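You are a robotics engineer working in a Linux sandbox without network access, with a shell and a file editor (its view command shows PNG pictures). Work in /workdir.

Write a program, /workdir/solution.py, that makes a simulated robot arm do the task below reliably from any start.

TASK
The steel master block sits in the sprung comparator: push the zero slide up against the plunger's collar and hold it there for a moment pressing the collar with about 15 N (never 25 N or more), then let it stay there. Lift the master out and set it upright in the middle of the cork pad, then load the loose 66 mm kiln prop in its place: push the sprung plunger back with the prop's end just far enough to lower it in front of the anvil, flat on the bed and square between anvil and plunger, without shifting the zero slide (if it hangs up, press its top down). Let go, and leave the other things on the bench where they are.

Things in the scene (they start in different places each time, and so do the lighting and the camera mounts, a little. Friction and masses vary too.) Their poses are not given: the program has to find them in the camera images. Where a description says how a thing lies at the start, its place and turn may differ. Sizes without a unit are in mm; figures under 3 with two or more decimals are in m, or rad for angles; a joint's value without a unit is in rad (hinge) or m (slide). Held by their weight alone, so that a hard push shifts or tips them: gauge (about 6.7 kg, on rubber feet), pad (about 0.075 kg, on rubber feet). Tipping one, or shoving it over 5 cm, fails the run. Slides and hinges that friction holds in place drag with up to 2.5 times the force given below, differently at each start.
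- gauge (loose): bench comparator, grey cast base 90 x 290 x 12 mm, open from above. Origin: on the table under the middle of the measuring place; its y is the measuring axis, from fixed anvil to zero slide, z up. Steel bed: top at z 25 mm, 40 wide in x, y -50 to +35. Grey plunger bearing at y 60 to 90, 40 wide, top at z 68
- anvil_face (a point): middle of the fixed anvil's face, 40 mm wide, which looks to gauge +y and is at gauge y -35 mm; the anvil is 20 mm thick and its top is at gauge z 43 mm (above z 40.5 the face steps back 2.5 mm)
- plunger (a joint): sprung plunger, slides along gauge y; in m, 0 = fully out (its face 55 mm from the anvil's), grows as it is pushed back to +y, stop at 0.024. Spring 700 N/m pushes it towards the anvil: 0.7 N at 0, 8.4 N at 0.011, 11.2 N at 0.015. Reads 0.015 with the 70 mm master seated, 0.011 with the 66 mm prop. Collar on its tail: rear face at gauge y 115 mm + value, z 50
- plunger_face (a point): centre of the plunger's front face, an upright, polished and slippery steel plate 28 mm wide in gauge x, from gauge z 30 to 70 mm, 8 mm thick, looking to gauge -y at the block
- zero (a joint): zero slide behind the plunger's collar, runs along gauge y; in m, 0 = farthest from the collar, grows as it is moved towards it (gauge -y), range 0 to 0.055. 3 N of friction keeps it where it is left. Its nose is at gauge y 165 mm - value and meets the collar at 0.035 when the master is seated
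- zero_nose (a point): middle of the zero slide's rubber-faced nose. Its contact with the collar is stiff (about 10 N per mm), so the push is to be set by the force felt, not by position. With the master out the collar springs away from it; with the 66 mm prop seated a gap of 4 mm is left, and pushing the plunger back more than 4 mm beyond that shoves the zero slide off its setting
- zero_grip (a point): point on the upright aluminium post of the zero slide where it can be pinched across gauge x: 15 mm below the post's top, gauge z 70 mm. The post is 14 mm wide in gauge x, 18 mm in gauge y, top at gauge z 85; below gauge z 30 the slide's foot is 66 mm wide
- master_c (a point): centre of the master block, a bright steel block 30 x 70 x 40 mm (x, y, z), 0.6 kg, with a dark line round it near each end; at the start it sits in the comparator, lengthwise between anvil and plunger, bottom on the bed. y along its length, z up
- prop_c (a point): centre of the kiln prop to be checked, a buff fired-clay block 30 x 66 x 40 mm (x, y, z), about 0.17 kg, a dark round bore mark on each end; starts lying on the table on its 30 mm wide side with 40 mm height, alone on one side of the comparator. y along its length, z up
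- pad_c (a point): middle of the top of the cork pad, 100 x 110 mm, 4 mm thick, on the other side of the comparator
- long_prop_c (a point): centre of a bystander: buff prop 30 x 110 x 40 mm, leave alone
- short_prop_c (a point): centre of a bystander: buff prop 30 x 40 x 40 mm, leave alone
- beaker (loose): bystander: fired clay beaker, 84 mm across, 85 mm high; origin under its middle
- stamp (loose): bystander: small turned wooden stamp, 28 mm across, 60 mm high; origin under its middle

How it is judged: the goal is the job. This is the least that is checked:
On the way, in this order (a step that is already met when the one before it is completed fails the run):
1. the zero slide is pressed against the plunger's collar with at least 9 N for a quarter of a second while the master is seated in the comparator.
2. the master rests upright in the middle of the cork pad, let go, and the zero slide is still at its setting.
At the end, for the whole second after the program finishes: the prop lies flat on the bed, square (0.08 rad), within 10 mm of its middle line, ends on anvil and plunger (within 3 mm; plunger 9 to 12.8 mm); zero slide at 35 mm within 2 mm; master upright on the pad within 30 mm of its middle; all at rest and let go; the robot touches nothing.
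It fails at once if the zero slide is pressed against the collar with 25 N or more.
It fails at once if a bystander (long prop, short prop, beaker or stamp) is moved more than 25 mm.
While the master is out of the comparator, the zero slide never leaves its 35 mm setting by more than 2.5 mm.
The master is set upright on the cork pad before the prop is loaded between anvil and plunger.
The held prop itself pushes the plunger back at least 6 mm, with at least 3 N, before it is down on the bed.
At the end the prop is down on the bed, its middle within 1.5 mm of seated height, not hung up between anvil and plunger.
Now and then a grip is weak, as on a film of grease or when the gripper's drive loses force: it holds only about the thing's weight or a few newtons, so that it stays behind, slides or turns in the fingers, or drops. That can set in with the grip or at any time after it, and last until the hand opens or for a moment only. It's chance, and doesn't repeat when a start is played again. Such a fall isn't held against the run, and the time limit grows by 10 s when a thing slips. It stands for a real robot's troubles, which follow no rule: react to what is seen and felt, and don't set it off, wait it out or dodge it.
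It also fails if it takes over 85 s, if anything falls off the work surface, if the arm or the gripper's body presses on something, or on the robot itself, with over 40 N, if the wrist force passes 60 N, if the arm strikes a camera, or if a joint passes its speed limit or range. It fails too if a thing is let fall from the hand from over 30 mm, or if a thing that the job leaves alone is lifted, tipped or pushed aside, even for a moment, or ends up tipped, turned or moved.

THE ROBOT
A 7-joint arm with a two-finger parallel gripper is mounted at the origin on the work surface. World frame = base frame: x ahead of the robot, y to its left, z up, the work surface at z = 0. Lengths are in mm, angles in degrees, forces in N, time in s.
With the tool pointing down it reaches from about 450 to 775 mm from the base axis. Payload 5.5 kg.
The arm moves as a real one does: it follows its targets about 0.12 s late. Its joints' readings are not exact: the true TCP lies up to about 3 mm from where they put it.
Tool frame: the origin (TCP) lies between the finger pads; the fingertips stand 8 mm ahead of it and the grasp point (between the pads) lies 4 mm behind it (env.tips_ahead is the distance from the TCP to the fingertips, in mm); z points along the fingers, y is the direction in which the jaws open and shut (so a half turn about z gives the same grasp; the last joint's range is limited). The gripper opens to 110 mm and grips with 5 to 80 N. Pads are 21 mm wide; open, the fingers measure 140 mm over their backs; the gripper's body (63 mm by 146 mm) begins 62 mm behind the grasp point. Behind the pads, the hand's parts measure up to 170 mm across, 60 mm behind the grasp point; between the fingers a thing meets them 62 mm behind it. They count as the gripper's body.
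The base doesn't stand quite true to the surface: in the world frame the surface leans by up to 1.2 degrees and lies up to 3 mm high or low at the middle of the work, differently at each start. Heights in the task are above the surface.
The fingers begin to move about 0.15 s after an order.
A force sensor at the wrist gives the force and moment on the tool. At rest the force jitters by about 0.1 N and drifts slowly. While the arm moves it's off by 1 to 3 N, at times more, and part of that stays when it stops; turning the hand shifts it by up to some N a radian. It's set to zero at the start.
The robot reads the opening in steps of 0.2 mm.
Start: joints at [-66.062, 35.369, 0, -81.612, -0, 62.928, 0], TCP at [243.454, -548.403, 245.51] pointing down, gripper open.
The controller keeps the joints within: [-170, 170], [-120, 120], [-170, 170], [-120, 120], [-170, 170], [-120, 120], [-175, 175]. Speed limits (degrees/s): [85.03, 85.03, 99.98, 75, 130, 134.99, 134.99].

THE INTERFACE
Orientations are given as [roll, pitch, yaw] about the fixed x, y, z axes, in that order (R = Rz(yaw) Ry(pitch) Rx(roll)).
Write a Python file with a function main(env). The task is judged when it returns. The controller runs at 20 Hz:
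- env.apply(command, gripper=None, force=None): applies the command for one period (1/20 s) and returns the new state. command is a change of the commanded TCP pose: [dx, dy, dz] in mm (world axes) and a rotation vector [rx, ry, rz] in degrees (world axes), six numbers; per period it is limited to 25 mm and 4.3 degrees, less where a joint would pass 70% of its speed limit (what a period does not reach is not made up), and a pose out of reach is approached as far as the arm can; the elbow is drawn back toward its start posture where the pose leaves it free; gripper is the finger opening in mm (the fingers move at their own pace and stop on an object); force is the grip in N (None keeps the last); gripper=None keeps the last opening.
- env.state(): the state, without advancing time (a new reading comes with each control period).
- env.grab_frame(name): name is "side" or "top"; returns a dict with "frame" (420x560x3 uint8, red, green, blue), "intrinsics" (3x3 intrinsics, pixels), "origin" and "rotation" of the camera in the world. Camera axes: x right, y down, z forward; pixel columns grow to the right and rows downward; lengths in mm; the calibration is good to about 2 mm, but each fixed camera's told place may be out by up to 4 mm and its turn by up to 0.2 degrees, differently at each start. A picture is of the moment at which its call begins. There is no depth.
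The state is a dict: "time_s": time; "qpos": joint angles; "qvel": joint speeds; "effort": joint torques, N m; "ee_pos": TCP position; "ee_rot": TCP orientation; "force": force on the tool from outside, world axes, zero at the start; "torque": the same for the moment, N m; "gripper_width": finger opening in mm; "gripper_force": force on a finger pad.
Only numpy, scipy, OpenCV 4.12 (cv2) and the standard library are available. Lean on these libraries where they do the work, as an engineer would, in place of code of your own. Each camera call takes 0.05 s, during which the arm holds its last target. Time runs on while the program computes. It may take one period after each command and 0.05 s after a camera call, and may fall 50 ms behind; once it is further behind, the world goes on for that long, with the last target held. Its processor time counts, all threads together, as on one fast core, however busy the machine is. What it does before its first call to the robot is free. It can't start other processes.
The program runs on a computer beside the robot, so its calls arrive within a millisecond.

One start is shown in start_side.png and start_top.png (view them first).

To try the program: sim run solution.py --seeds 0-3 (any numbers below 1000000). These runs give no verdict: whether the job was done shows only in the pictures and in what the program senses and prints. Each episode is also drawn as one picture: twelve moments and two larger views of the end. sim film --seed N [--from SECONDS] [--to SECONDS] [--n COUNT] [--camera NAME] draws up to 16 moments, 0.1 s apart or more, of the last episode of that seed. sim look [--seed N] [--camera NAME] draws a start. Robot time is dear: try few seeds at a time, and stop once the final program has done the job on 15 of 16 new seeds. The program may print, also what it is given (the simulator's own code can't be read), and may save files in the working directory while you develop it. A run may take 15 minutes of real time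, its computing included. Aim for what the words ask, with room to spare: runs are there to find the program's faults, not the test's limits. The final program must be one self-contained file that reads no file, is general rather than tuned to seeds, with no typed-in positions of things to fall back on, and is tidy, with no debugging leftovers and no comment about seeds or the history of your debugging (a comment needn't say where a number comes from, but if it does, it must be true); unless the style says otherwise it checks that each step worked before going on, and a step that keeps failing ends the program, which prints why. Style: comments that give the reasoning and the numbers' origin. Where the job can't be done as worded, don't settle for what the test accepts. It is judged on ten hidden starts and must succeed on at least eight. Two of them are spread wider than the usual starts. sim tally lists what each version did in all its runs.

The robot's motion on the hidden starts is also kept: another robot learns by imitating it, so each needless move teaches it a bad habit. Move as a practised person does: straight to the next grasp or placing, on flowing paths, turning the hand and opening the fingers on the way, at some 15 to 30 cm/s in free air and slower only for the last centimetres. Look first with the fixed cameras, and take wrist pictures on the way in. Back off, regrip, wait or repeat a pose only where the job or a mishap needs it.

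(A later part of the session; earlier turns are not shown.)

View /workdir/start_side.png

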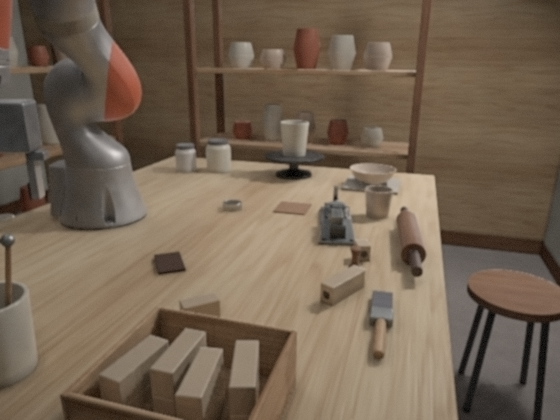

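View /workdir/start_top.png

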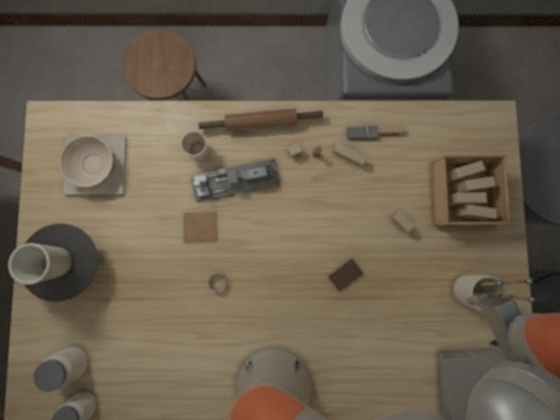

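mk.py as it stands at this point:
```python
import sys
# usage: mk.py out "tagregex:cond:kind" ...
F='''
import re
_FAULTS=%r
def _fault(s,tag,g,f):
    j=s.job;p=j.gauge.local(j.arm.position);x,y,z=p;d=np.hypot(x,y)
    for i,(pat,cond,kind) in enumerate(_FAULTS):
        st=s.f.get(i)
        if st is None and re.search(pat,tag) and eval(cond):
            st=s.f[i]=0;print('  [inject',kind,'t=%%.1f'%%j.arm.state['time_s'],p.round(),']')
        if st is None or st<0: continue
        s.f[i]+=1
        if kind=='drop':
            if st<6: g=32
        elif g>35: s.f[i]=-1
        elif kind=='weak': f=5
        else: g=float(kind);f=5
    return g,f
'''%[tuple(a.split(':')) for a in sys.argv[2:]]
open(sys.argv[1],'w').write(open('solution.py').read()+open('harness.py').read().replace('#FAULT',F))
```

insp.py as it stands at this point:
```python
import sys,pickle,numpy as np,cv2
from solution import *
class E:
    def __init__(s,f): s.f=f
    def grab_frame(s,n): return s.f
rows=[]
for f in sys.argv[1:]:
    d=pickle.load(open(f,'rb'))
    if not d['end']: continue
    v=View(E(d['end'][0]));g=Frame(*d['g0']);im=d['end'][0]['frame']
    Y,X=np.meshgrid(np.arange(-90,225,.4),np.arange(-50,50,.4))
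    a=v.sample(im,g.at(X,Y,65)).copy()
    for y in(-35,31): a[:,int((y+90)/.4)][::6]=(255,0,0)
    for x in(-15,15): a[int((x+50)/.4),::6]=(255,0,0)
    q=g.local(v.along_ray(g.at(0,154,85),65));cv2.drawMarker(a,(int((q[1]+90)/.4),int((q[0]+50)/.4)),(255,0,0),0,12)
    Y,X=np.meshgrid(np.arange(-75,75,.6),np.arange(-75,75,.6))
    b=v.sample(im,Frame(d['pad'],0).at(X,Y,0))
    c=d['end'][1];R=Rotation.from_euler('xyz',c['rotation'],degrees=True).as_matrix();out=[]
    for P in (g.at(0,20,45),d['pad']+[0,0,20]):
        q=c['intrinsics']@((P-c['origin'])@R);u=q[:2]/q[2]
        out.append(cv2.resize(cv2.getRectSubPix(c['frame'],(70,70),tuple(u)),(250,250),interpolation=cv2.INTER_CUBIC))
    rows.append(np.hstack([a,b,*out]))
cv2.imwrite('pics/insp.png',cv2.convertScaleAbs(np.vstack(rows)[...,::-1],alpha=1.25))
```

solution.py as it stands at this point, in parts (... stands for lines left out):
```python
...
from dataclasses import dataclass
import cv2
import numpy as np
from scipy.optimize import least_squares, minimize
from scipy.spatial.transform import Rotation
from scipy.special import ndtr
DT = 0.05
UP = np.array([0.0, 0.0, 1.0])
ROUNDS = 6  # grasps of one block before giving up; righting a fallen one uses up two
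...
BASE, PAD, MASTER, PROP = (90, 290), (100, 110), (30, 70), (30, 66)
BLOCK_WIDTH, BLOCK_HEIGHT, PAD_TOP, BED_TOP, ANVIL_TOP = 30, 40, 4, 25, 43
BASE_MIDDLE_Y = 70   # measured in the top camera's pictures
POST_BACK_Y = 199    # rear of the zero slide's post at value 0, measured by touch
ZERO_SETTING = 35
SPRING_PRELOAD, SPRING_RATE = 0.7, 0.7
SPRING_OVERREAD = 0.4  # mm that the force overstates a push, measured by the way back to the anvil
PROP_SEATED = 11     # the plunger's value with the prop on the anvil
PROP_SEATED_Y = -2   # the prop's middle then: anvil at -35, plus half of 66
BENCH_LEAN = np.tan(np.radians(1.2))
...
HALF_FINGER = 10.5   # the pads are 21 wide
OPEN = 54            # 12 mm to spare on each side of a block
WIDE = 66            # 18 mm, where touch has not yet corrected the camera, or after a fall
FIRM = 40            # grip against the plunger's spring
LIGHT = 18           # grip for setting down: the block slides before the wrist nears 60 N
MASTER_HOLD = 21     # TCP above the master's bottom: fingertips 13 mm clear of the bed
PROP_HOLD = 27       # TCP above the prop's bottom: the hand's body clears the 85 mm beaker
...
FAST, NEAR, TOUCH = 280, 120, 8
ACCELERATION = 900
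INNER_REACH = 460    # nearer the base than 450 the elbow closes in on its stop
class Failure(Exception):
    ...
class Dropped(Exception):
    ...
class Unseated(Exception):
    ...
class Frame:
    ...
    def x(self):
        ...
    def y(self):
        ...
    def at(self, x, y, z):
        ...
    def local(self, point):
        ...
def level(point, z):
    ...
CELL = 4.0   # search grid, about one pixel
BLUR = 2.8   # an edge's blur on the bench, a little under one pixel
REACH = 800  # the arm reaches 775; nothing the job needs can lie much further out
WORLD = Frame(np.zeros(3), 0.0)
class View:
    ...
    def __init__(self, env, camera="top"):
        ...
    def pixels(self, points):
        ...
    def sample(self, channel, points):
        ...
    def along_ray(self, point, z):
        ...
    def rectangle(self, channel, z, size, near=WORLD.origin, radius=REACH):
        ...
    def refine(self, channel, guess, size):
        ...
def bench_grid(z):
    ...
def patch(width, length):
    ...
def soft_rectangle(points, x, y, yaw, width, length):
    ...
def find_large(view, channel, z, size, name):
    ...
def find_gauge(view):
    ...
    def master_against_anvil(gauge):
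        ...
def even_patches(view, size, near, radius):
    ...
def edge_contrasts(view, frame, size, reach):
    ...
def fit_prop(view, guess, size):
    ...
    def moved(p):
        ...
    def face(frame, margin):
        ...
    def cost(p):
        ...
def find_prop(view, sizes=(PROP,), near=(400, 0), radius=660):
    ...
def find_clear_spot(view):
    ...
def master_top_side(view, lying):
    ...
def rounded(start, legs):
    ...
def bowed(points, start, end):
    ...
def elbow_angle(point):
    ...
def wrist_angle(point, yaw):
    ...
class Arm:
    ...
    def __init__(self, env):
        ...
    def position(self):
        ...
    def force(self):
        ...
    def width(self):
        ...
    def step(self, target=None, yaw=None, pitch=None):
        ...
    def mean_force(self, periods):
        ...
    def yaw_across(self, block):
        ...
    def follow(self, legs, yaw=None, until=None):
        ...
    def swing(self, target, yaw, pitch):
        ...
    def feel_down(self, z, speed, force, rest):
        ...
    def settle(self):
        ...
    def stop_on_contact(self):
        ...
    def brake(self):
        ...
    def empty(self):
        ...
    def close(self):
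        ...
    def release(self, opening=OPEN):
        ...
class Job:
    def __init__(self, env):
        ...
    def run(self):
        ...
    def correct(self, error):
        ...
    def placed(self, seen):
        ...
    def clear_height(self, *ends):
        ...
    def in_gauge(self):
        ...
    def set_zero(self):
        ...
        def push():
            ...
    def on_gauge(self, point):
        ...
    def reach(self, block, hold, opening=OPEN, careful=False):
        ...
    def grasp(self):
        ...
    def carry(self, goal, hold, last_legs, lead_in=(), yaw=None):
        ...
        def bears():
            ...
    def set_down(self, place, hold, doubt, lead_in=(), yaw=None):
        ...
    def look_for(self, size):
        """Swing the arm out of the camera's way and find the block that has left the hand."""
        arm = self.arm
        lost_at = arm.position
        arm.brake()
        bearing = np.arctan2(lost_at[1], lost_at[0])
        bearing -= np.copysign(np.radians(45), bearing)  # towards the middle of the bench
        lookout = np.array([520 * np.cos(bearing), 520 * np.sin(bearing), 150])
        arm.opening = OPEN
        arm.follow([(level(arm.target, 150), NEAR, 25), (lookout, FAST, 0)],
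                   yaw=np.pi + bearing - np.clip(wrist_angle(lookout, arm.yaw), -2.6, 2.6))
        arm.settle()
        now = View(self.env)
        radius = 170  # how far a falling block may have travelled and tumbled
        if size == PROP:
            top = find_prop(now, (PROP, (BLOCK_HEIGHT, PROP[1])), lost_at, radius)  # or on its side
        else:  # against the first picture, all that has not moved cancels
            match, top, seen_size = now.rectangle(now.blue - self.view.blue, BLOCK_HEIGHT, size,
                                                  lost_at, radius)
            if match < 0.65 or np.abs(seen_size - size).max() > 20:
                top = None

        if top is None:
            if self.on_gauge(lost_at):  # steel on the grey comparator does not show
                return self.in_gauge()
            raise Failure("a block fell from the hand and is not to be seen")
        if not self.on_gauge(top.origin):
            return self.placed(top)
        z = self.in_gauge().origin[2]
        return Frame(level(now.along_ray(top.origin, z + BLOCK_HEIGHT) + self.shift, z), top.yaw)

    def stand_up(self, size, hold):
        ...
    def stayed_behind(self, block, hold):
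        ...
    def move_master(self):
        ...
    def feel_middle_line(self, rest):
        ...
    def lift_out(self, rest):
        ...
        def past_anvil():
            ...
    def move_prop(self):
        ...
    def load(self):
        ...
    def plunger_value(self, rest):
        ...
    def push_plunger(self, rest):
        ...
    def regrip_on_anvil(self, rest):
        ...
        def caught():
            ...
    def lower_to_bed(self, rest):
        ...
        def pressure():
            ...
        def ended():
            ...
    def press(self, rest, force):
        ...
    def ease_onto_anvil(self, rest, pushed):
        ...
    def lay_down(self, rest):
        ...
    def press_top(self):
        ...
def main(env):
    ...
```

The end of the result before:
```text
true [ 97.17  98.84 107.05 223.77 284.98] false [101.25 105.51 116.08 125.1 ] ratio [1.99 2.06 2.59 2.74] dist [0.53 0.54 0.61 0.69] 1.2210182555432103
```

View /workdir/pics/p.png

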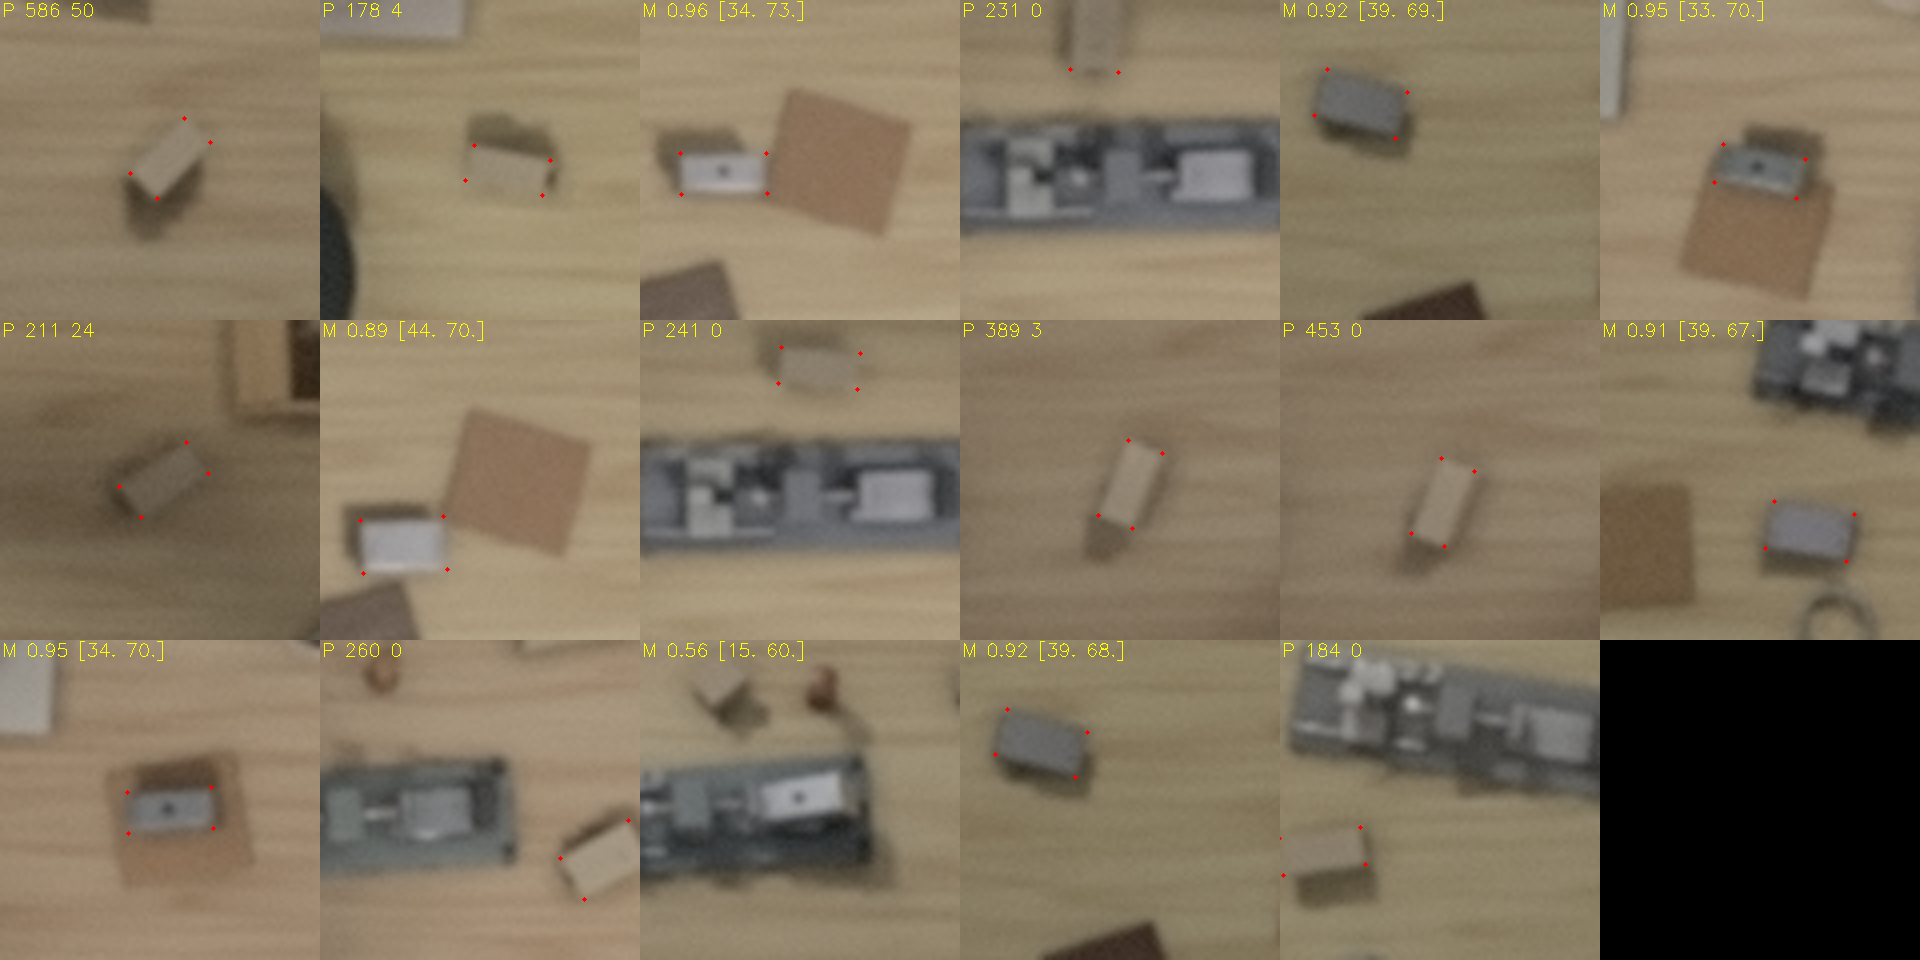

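```bash
cd /workdir; sed -i 's/if match < 0.65 or np.abs(seen_size - size).max() > 20:/if match < 0.75 or np.abs(seen_size - size).max() > 20:  # measured: 0.89 or more/' solution.py; awk 'length>100' solution.py; (sim run solution.py --seeds 2006; sim run solution.py --seeds 4000-4015) > out.txt; grep -v -e printed -e drawn out.txt | sed 's/peaks.*limit)://; s/ of it while the program computed//' | tr -d '\n' | sed 's/seed/\nseed/g'; echo; rm pics/end?.png; python3 - <<'E'
import cv2,numpy as np,re
F=dict((int(a),b) for a,b in re.findall(r'seed (\d+) drawn, picture: (\S+)',open('out.txt').read()))
for k in range(2):
    T=[]
    for s in range(4000+8*k,4008+8*k):
        im=cv2.imread(F[s]) if s in F else np.zeros((1125,1200,3),np.uint8);a=im[675+110:675+320,110:500];b=im[675+160:675+370,740:1080]
        t=cv2.resize(np.hstack([a,b]),None,fx=1.35,fy=1.35,interpolation=cv2.INTER_CUBIC);cv2.putText(t,str(s),(5,20),0,.7,(0,255,255),2);T.append(t)
    cv2.imwrite(f'pics/end{k}.png',cv2.convertScaleAbs(np.vstack([np.hstack(T[i*2:i*2+2]) for i in range(4)]),alpha=1.2))
E
```

View /workdir/pics/end0.png

View /workdir/pics/end1.png

```text

seed 2006: ran (28.13 s, 0.78 s)   {'wrist_N': 18.89, 'joint_speed': 0.53}    done: comparator zeroed, master on the pad, prop seated1 run
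seed 4000: ran (35.32 s, 0.87 s)   {'wrist_N': 26.28, 'joint_speed': 0.47}    the prop did not seat cleanly; pressing its top down    done: comparator zeroed, master on the pad, prop seated
seed 4001: ran (34.34 s, 0.94 s)   {'wrist_N': 35.53, 'joint_speed': 0.58}    the prop did not seat cleanly; pressing its top down    done: comparator zeroed, master on the pad, prop seated
seed 4002: ran (29.54 s, 0.84 s)   {'wrist_N': 22.0, 'joint_speed': 0.51}    done: comparator zeroed, master on the pad, prop seated
seed 4003: ran (29.05 s, 0.95 s)   {'wrist_N': 19.15, 'joint_speed': 0.51}    done: comparator zeroed, master on the pad, prop seated
seed 4004: ran (28.31 s, 0.96 s)   {'wrist_N': 23.56, 'joint_speed': 0.52}    done: comparator zeroed, master on the pad, prop seated
seed 4005: ran (28.76 s, 0.56 s)   {'wrist_N': 20.27, 'joint_speed': 0.49}    done: comparator zeroed, master on the pad, prop seated
seed 4006: ran (29.23 s, 0.98 s)   {'wrist_N': 21.89, 'joint_speed': 0.49}    done: comparator zeroed, master on the pad, prop seated
seed 4007: ran (56.23 s, 1.23 s)   {'wrist_N': 28.13, 'joint_speed': 0.57}    the prop did not seat cleanly; pressing its top down    the prop lies on the anvil    done: comparator zeroed, master on the pad, prop seated
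seed 4008: ran (29.03 s, 0.88 s)   {'wrist_N': 22.22, 'joint_speed': 0.42}    done: comparator zeroed, master on the pad, prop seated
seed 4009: ran (27.07 s, 0.82 s)   {'wrist_N': 24.67, 'joint_speed': 0.42}    done: comparator zeroed, master on the pad, prop seated
seed 4010: ran (28.01 s, 0.86 s)   {'wrist_N': 35.39, 'joint_speed': 0.42}    done: comparator zeroed, master on the pad, prop seated
seed 4011: ran (31.55 s, 0.65 s)   {'wrist_N': 19.64, 'joint_speed': 0.55}    done: comparator zeroed, master on the pad, prop seated
seed 4012: ran (28.96 s, 0.91 s)   {'wrist_N': 21.63, 'joint_speed': 0.58}    done: comparator zeroed, master on the pad, prop seated
seed 4013: ran (28.57 s, 0.72 s)   {'wrist_N': 30.96, 'joint_speed': 0.51}    done: comparator zeroed, master on the pad, prop seated
seed 4014: ran (27.25 s, 0.9 s)   {'wrist_N': 29.42, 'joint_speed': 0.51}    done: comparator zeroed, master on the pad, prop seated
seed 4015: ran (32.83 s, 0.83 s)   {'wrist_N': 29.2, 'joint_speed': 0.4}    the prop slid in the fingers while pushing the plunger    done: comparator zeroed, master on the pad, prop seated16 run
```

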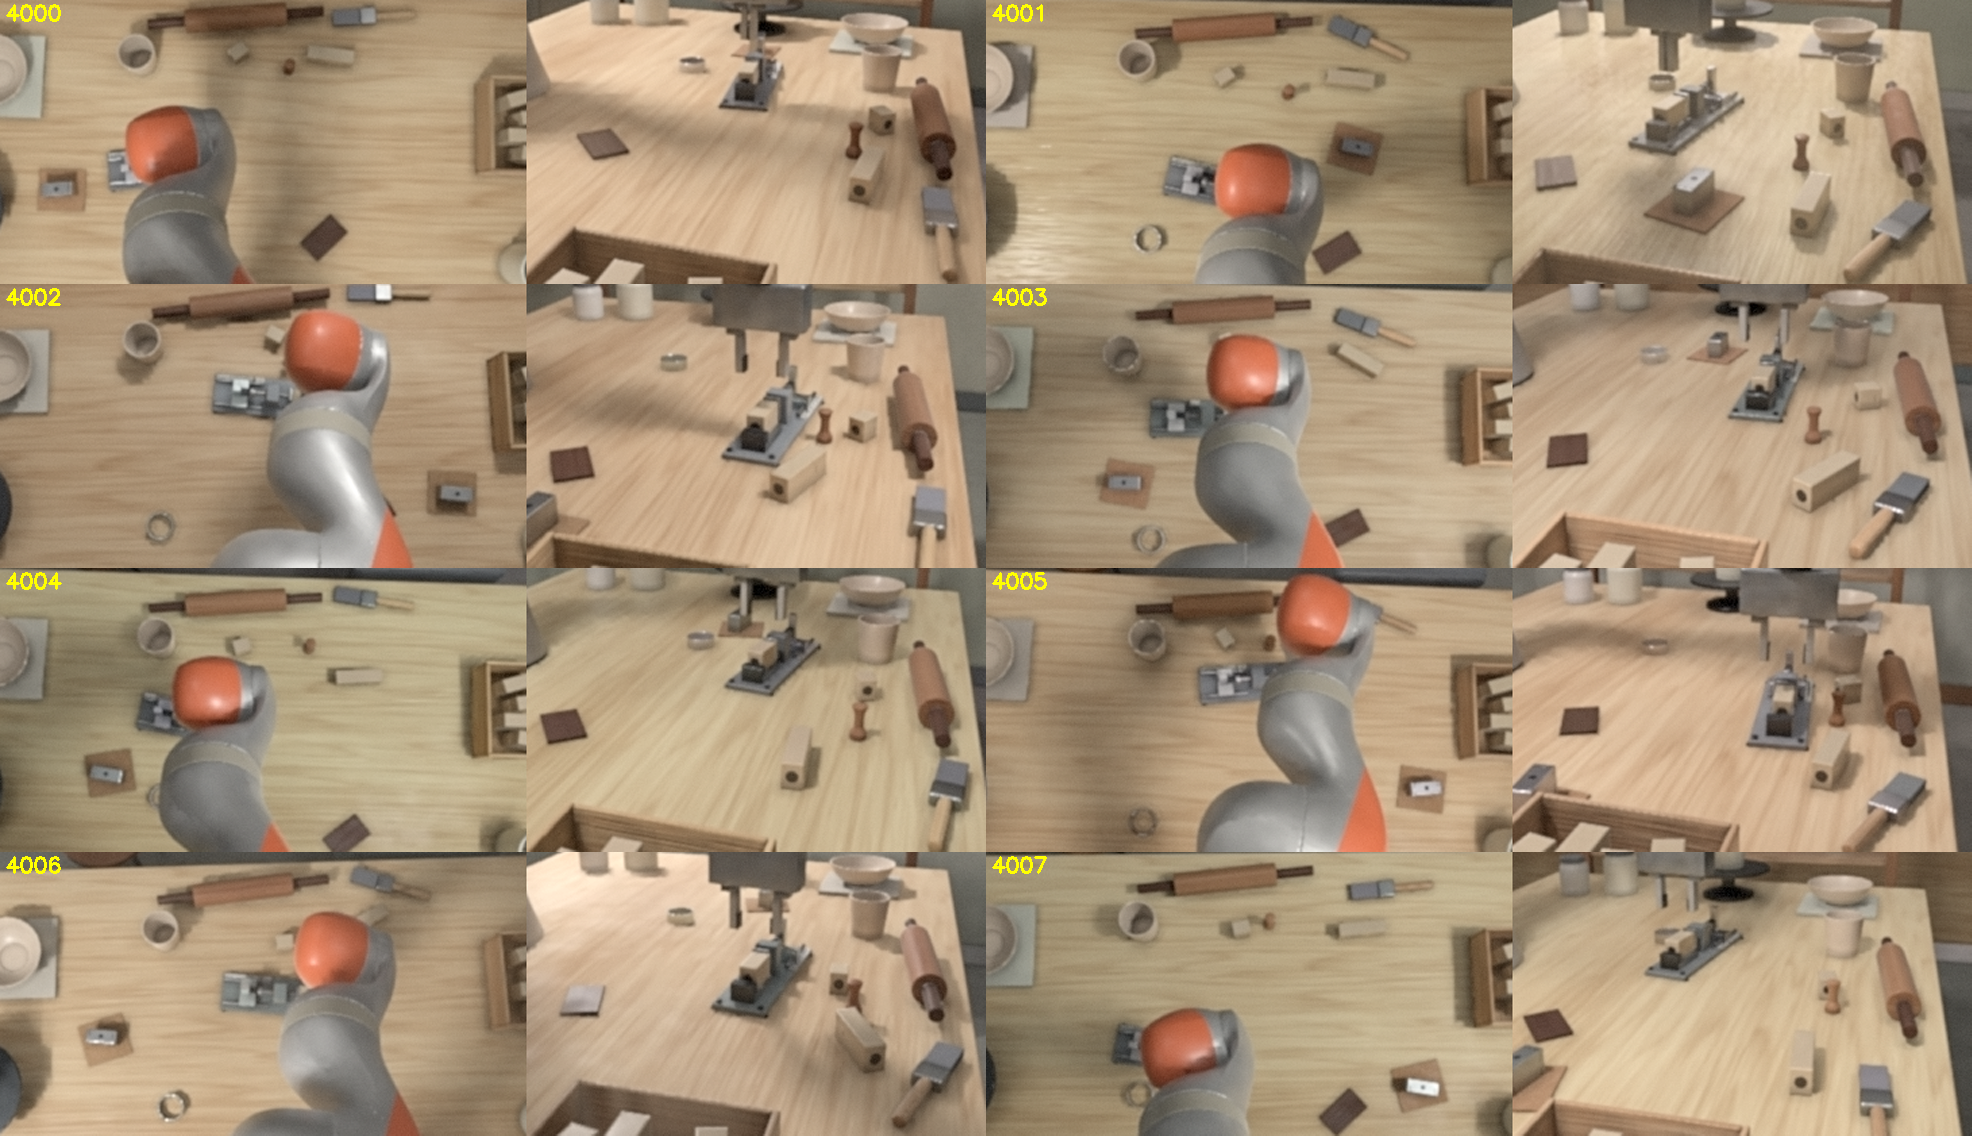

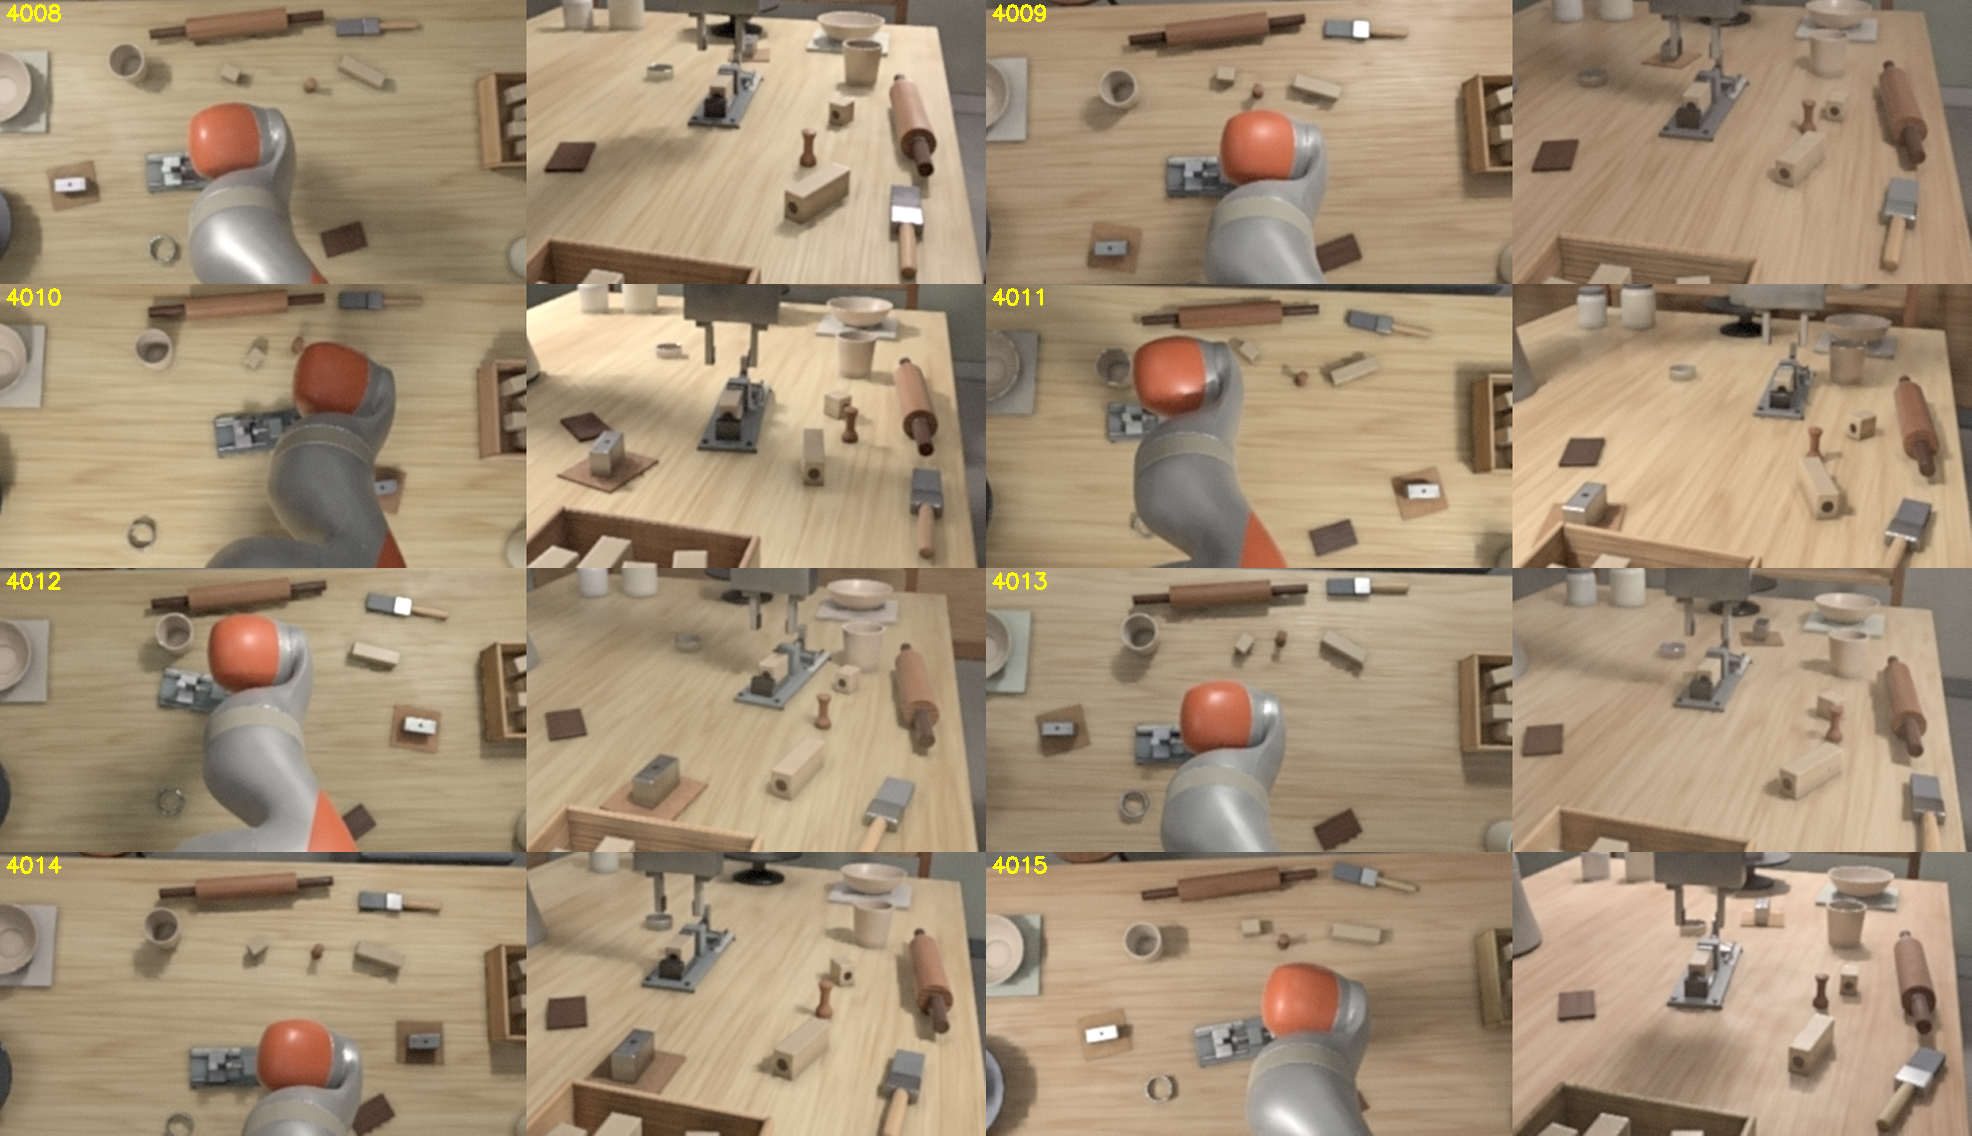

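```bash
cd /workdir; cp $(grep 'seed 4001 drawn' out.txt | awk '{print $NF}') pics/f4001.png; python3 -c "
import cv2;im=cv2.imread('pics/f4001.png');cv2.imwrite('pics/z.png',cv2.resize(im[675+190:675+300,810:930],None,fx=6,fy=6,interpolation=cv2.INTER_CUBIC))"
python3 mk.py dev.py; (sim run dev.py --seeds 4000-4001; sim run dev.py --seeds 4007) | grep -v -e drawn -e printed | tee out2.txt; python3 insp.py $(grep -o '/workdir/data/r_[0-9]*.pkl' out2.txt)
```

View /workdir/pics/z.png

View /workdir/pics/insp.png

```text
seed 4000: ran (34.53 s, 0.93 s of it while the program computed)
  peaks (forces smoothed over 0.04 s; joint_speed as a share of its limit): {'wrist_N': 23.47, 'joint_speed': 0.48}
    DONE
    /workdir/data/r_153928068.pkl gauge [512. 119.   0.] 5 shift [6.1 2.8 0. ] slope [ 0.12 -0.59 -0.  ]
    zero: drag 5.4 max 20.6 | pad [-36.8 325.4  21.5] | pushed [-0.2  3.  79.9] | anvil [-0.  1. 50.]
    dips [] q7 -25 130 resync 0
seed 4001: ran (33.46 s, 0.76 s of it while the program computed)
  peaks (forces smoothed over 0.04 s; joint_speed as a share of its limit): {'wrist_N': 22.59, 'joint_speed': 0.58}
    DONE
    /workdir/data/r_120741252.pkl gauge [478. -43.   0.] 349 shift [-1.6 -2.8  0. ] slope [ 0.09 -0.18  0.  ]
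    zero: drag 5.3 max 20.9 | pad [ 158.5 -202.8   25.9] | pushed [-0.1 -3.5 80. ] | anvil [-0.1 -5.1 41.8]
    dips [] q7 -83 120 resync 0
2 run
seed 4007: ran (33.07 s, 0.42 s of it while the program computed)
  peaks (forces smoothed over 0.04 s; joint_speed as a share of its limit): {'wrist_N': 23.64, 'joint_speed': 0.55}
    DONE
    /workdir/data/r_804091283.pkl gauge [446.  83.   0.] 350 shift [1.6 6.6 0. ] slope [ 0.04  0.28 -0.  ]
    zero: drag 3.4 max 19.0 | pad [  14.1 -492.9   22.5] | pushed [-0.1 -3.6 79.9] | anvil [-0.1 -5.8 54.5]
    dips [] q7 -67 133 resync 0
1 run
```

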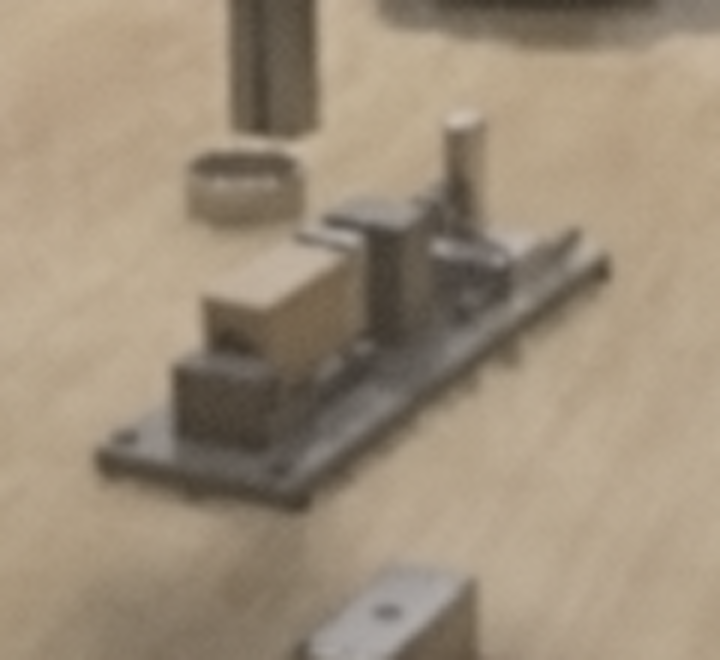

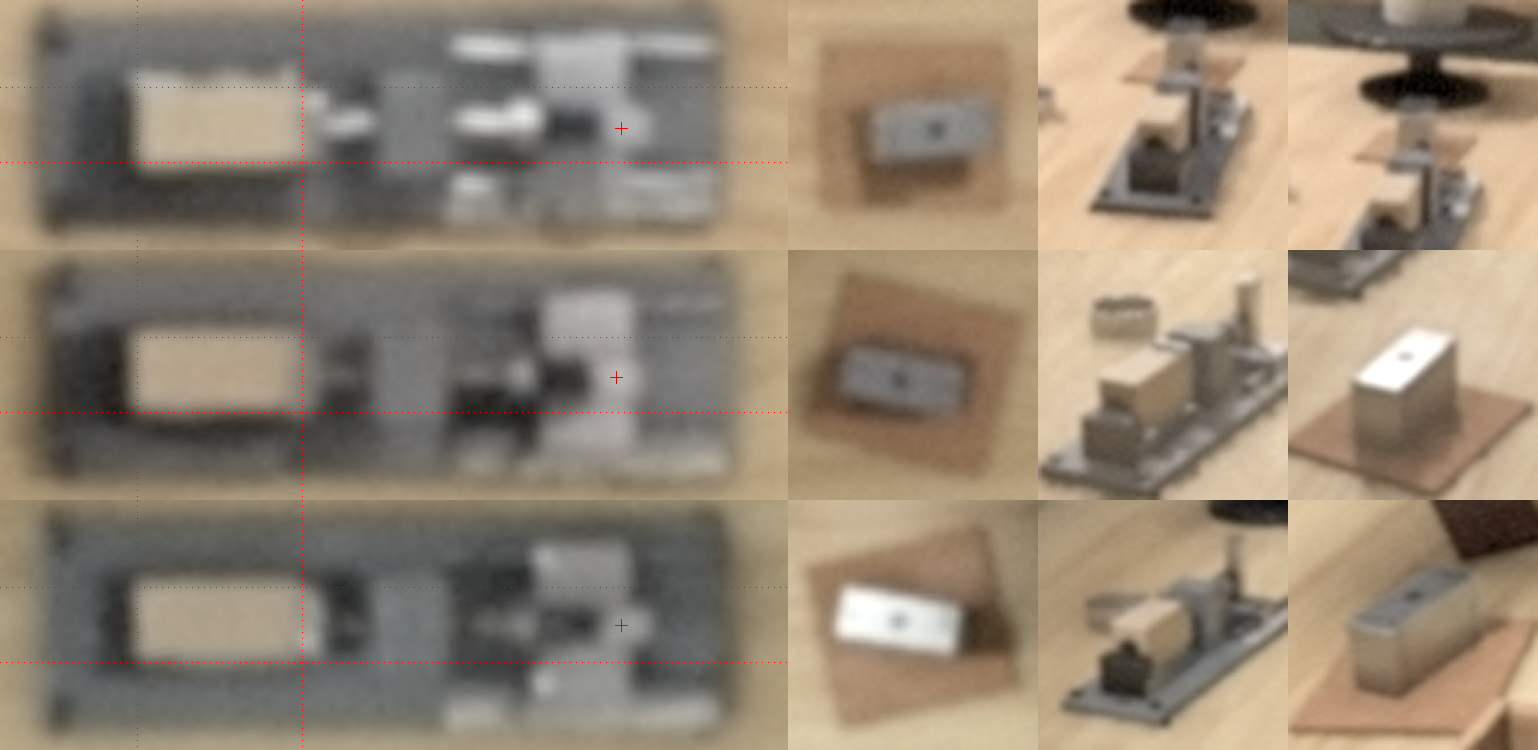

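```bash
cd /workdir; sim tally | tail -8; grep -n -i -E 'seed|open\(|pickle|debug|prop_seen|TopView' solution.py; mkdir -p dev_tools; mv $(ls *.py *.txt *.npy | grep -v '^solution.py$') dev_tools/; rm -rf __pycache__; ls; wc -l solution.py
```

```text
version 12, f2.py: 1 runs, on seeds 23; peak wrist force 23 N, highest fall 72 mm, largest shift of a thing to be left alone 0 mm
version 13, f3.py: 2 runs, on seeds 26-27; peak wrist force 31 N, highest fall 22 mm, largest shift of a thing to be left alone 0 mm
version 14, solution.py: 16 runs, on seeds 1000-1015; peak wrist force 40 N, highest fall 0 mm, largest shift of a thing to be left alone 0 mm
version 15, dev.py: 1 runs, on seeds 1015; peak wrist force 42 N, highest fall 0 mm, largest shift of a thing to be left alone 0 mm
version 16, solution.py: 17 runs, on seeds 1015,2000-2015; peak wrist force 31 N, highest fall 0 mm, largest shift of a thing to be left alone 0 mm
version 17, grab2.py: 61 runs, on seeds 2006,3000-3059; peak wrist force 0 N, highest fall 0 mm, largest shift of a thing to be left alone 0 mm
version 18, solution.py as it stands: 17 runs, on seeds 2006,4000-4015; peak wrist force 36 N, highest fall 0 mm, largest shift of a thing to be left alone 0 mm
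version 19, dev.py: 3 runs, on seeds 4000-4001,4007; peak wrist force 24 N, highest fall 0 mm, largest shift of a thing to be left alone 0 mm
524:        self.prop_seen = find_prop(self.view)
525:        if self.prop_seen is None:
822:        prop = home = self.placed(self.prop_seen)
data
dev_tools
pics
solution.py
start_side.png
start_top.png
989 solution.py
```

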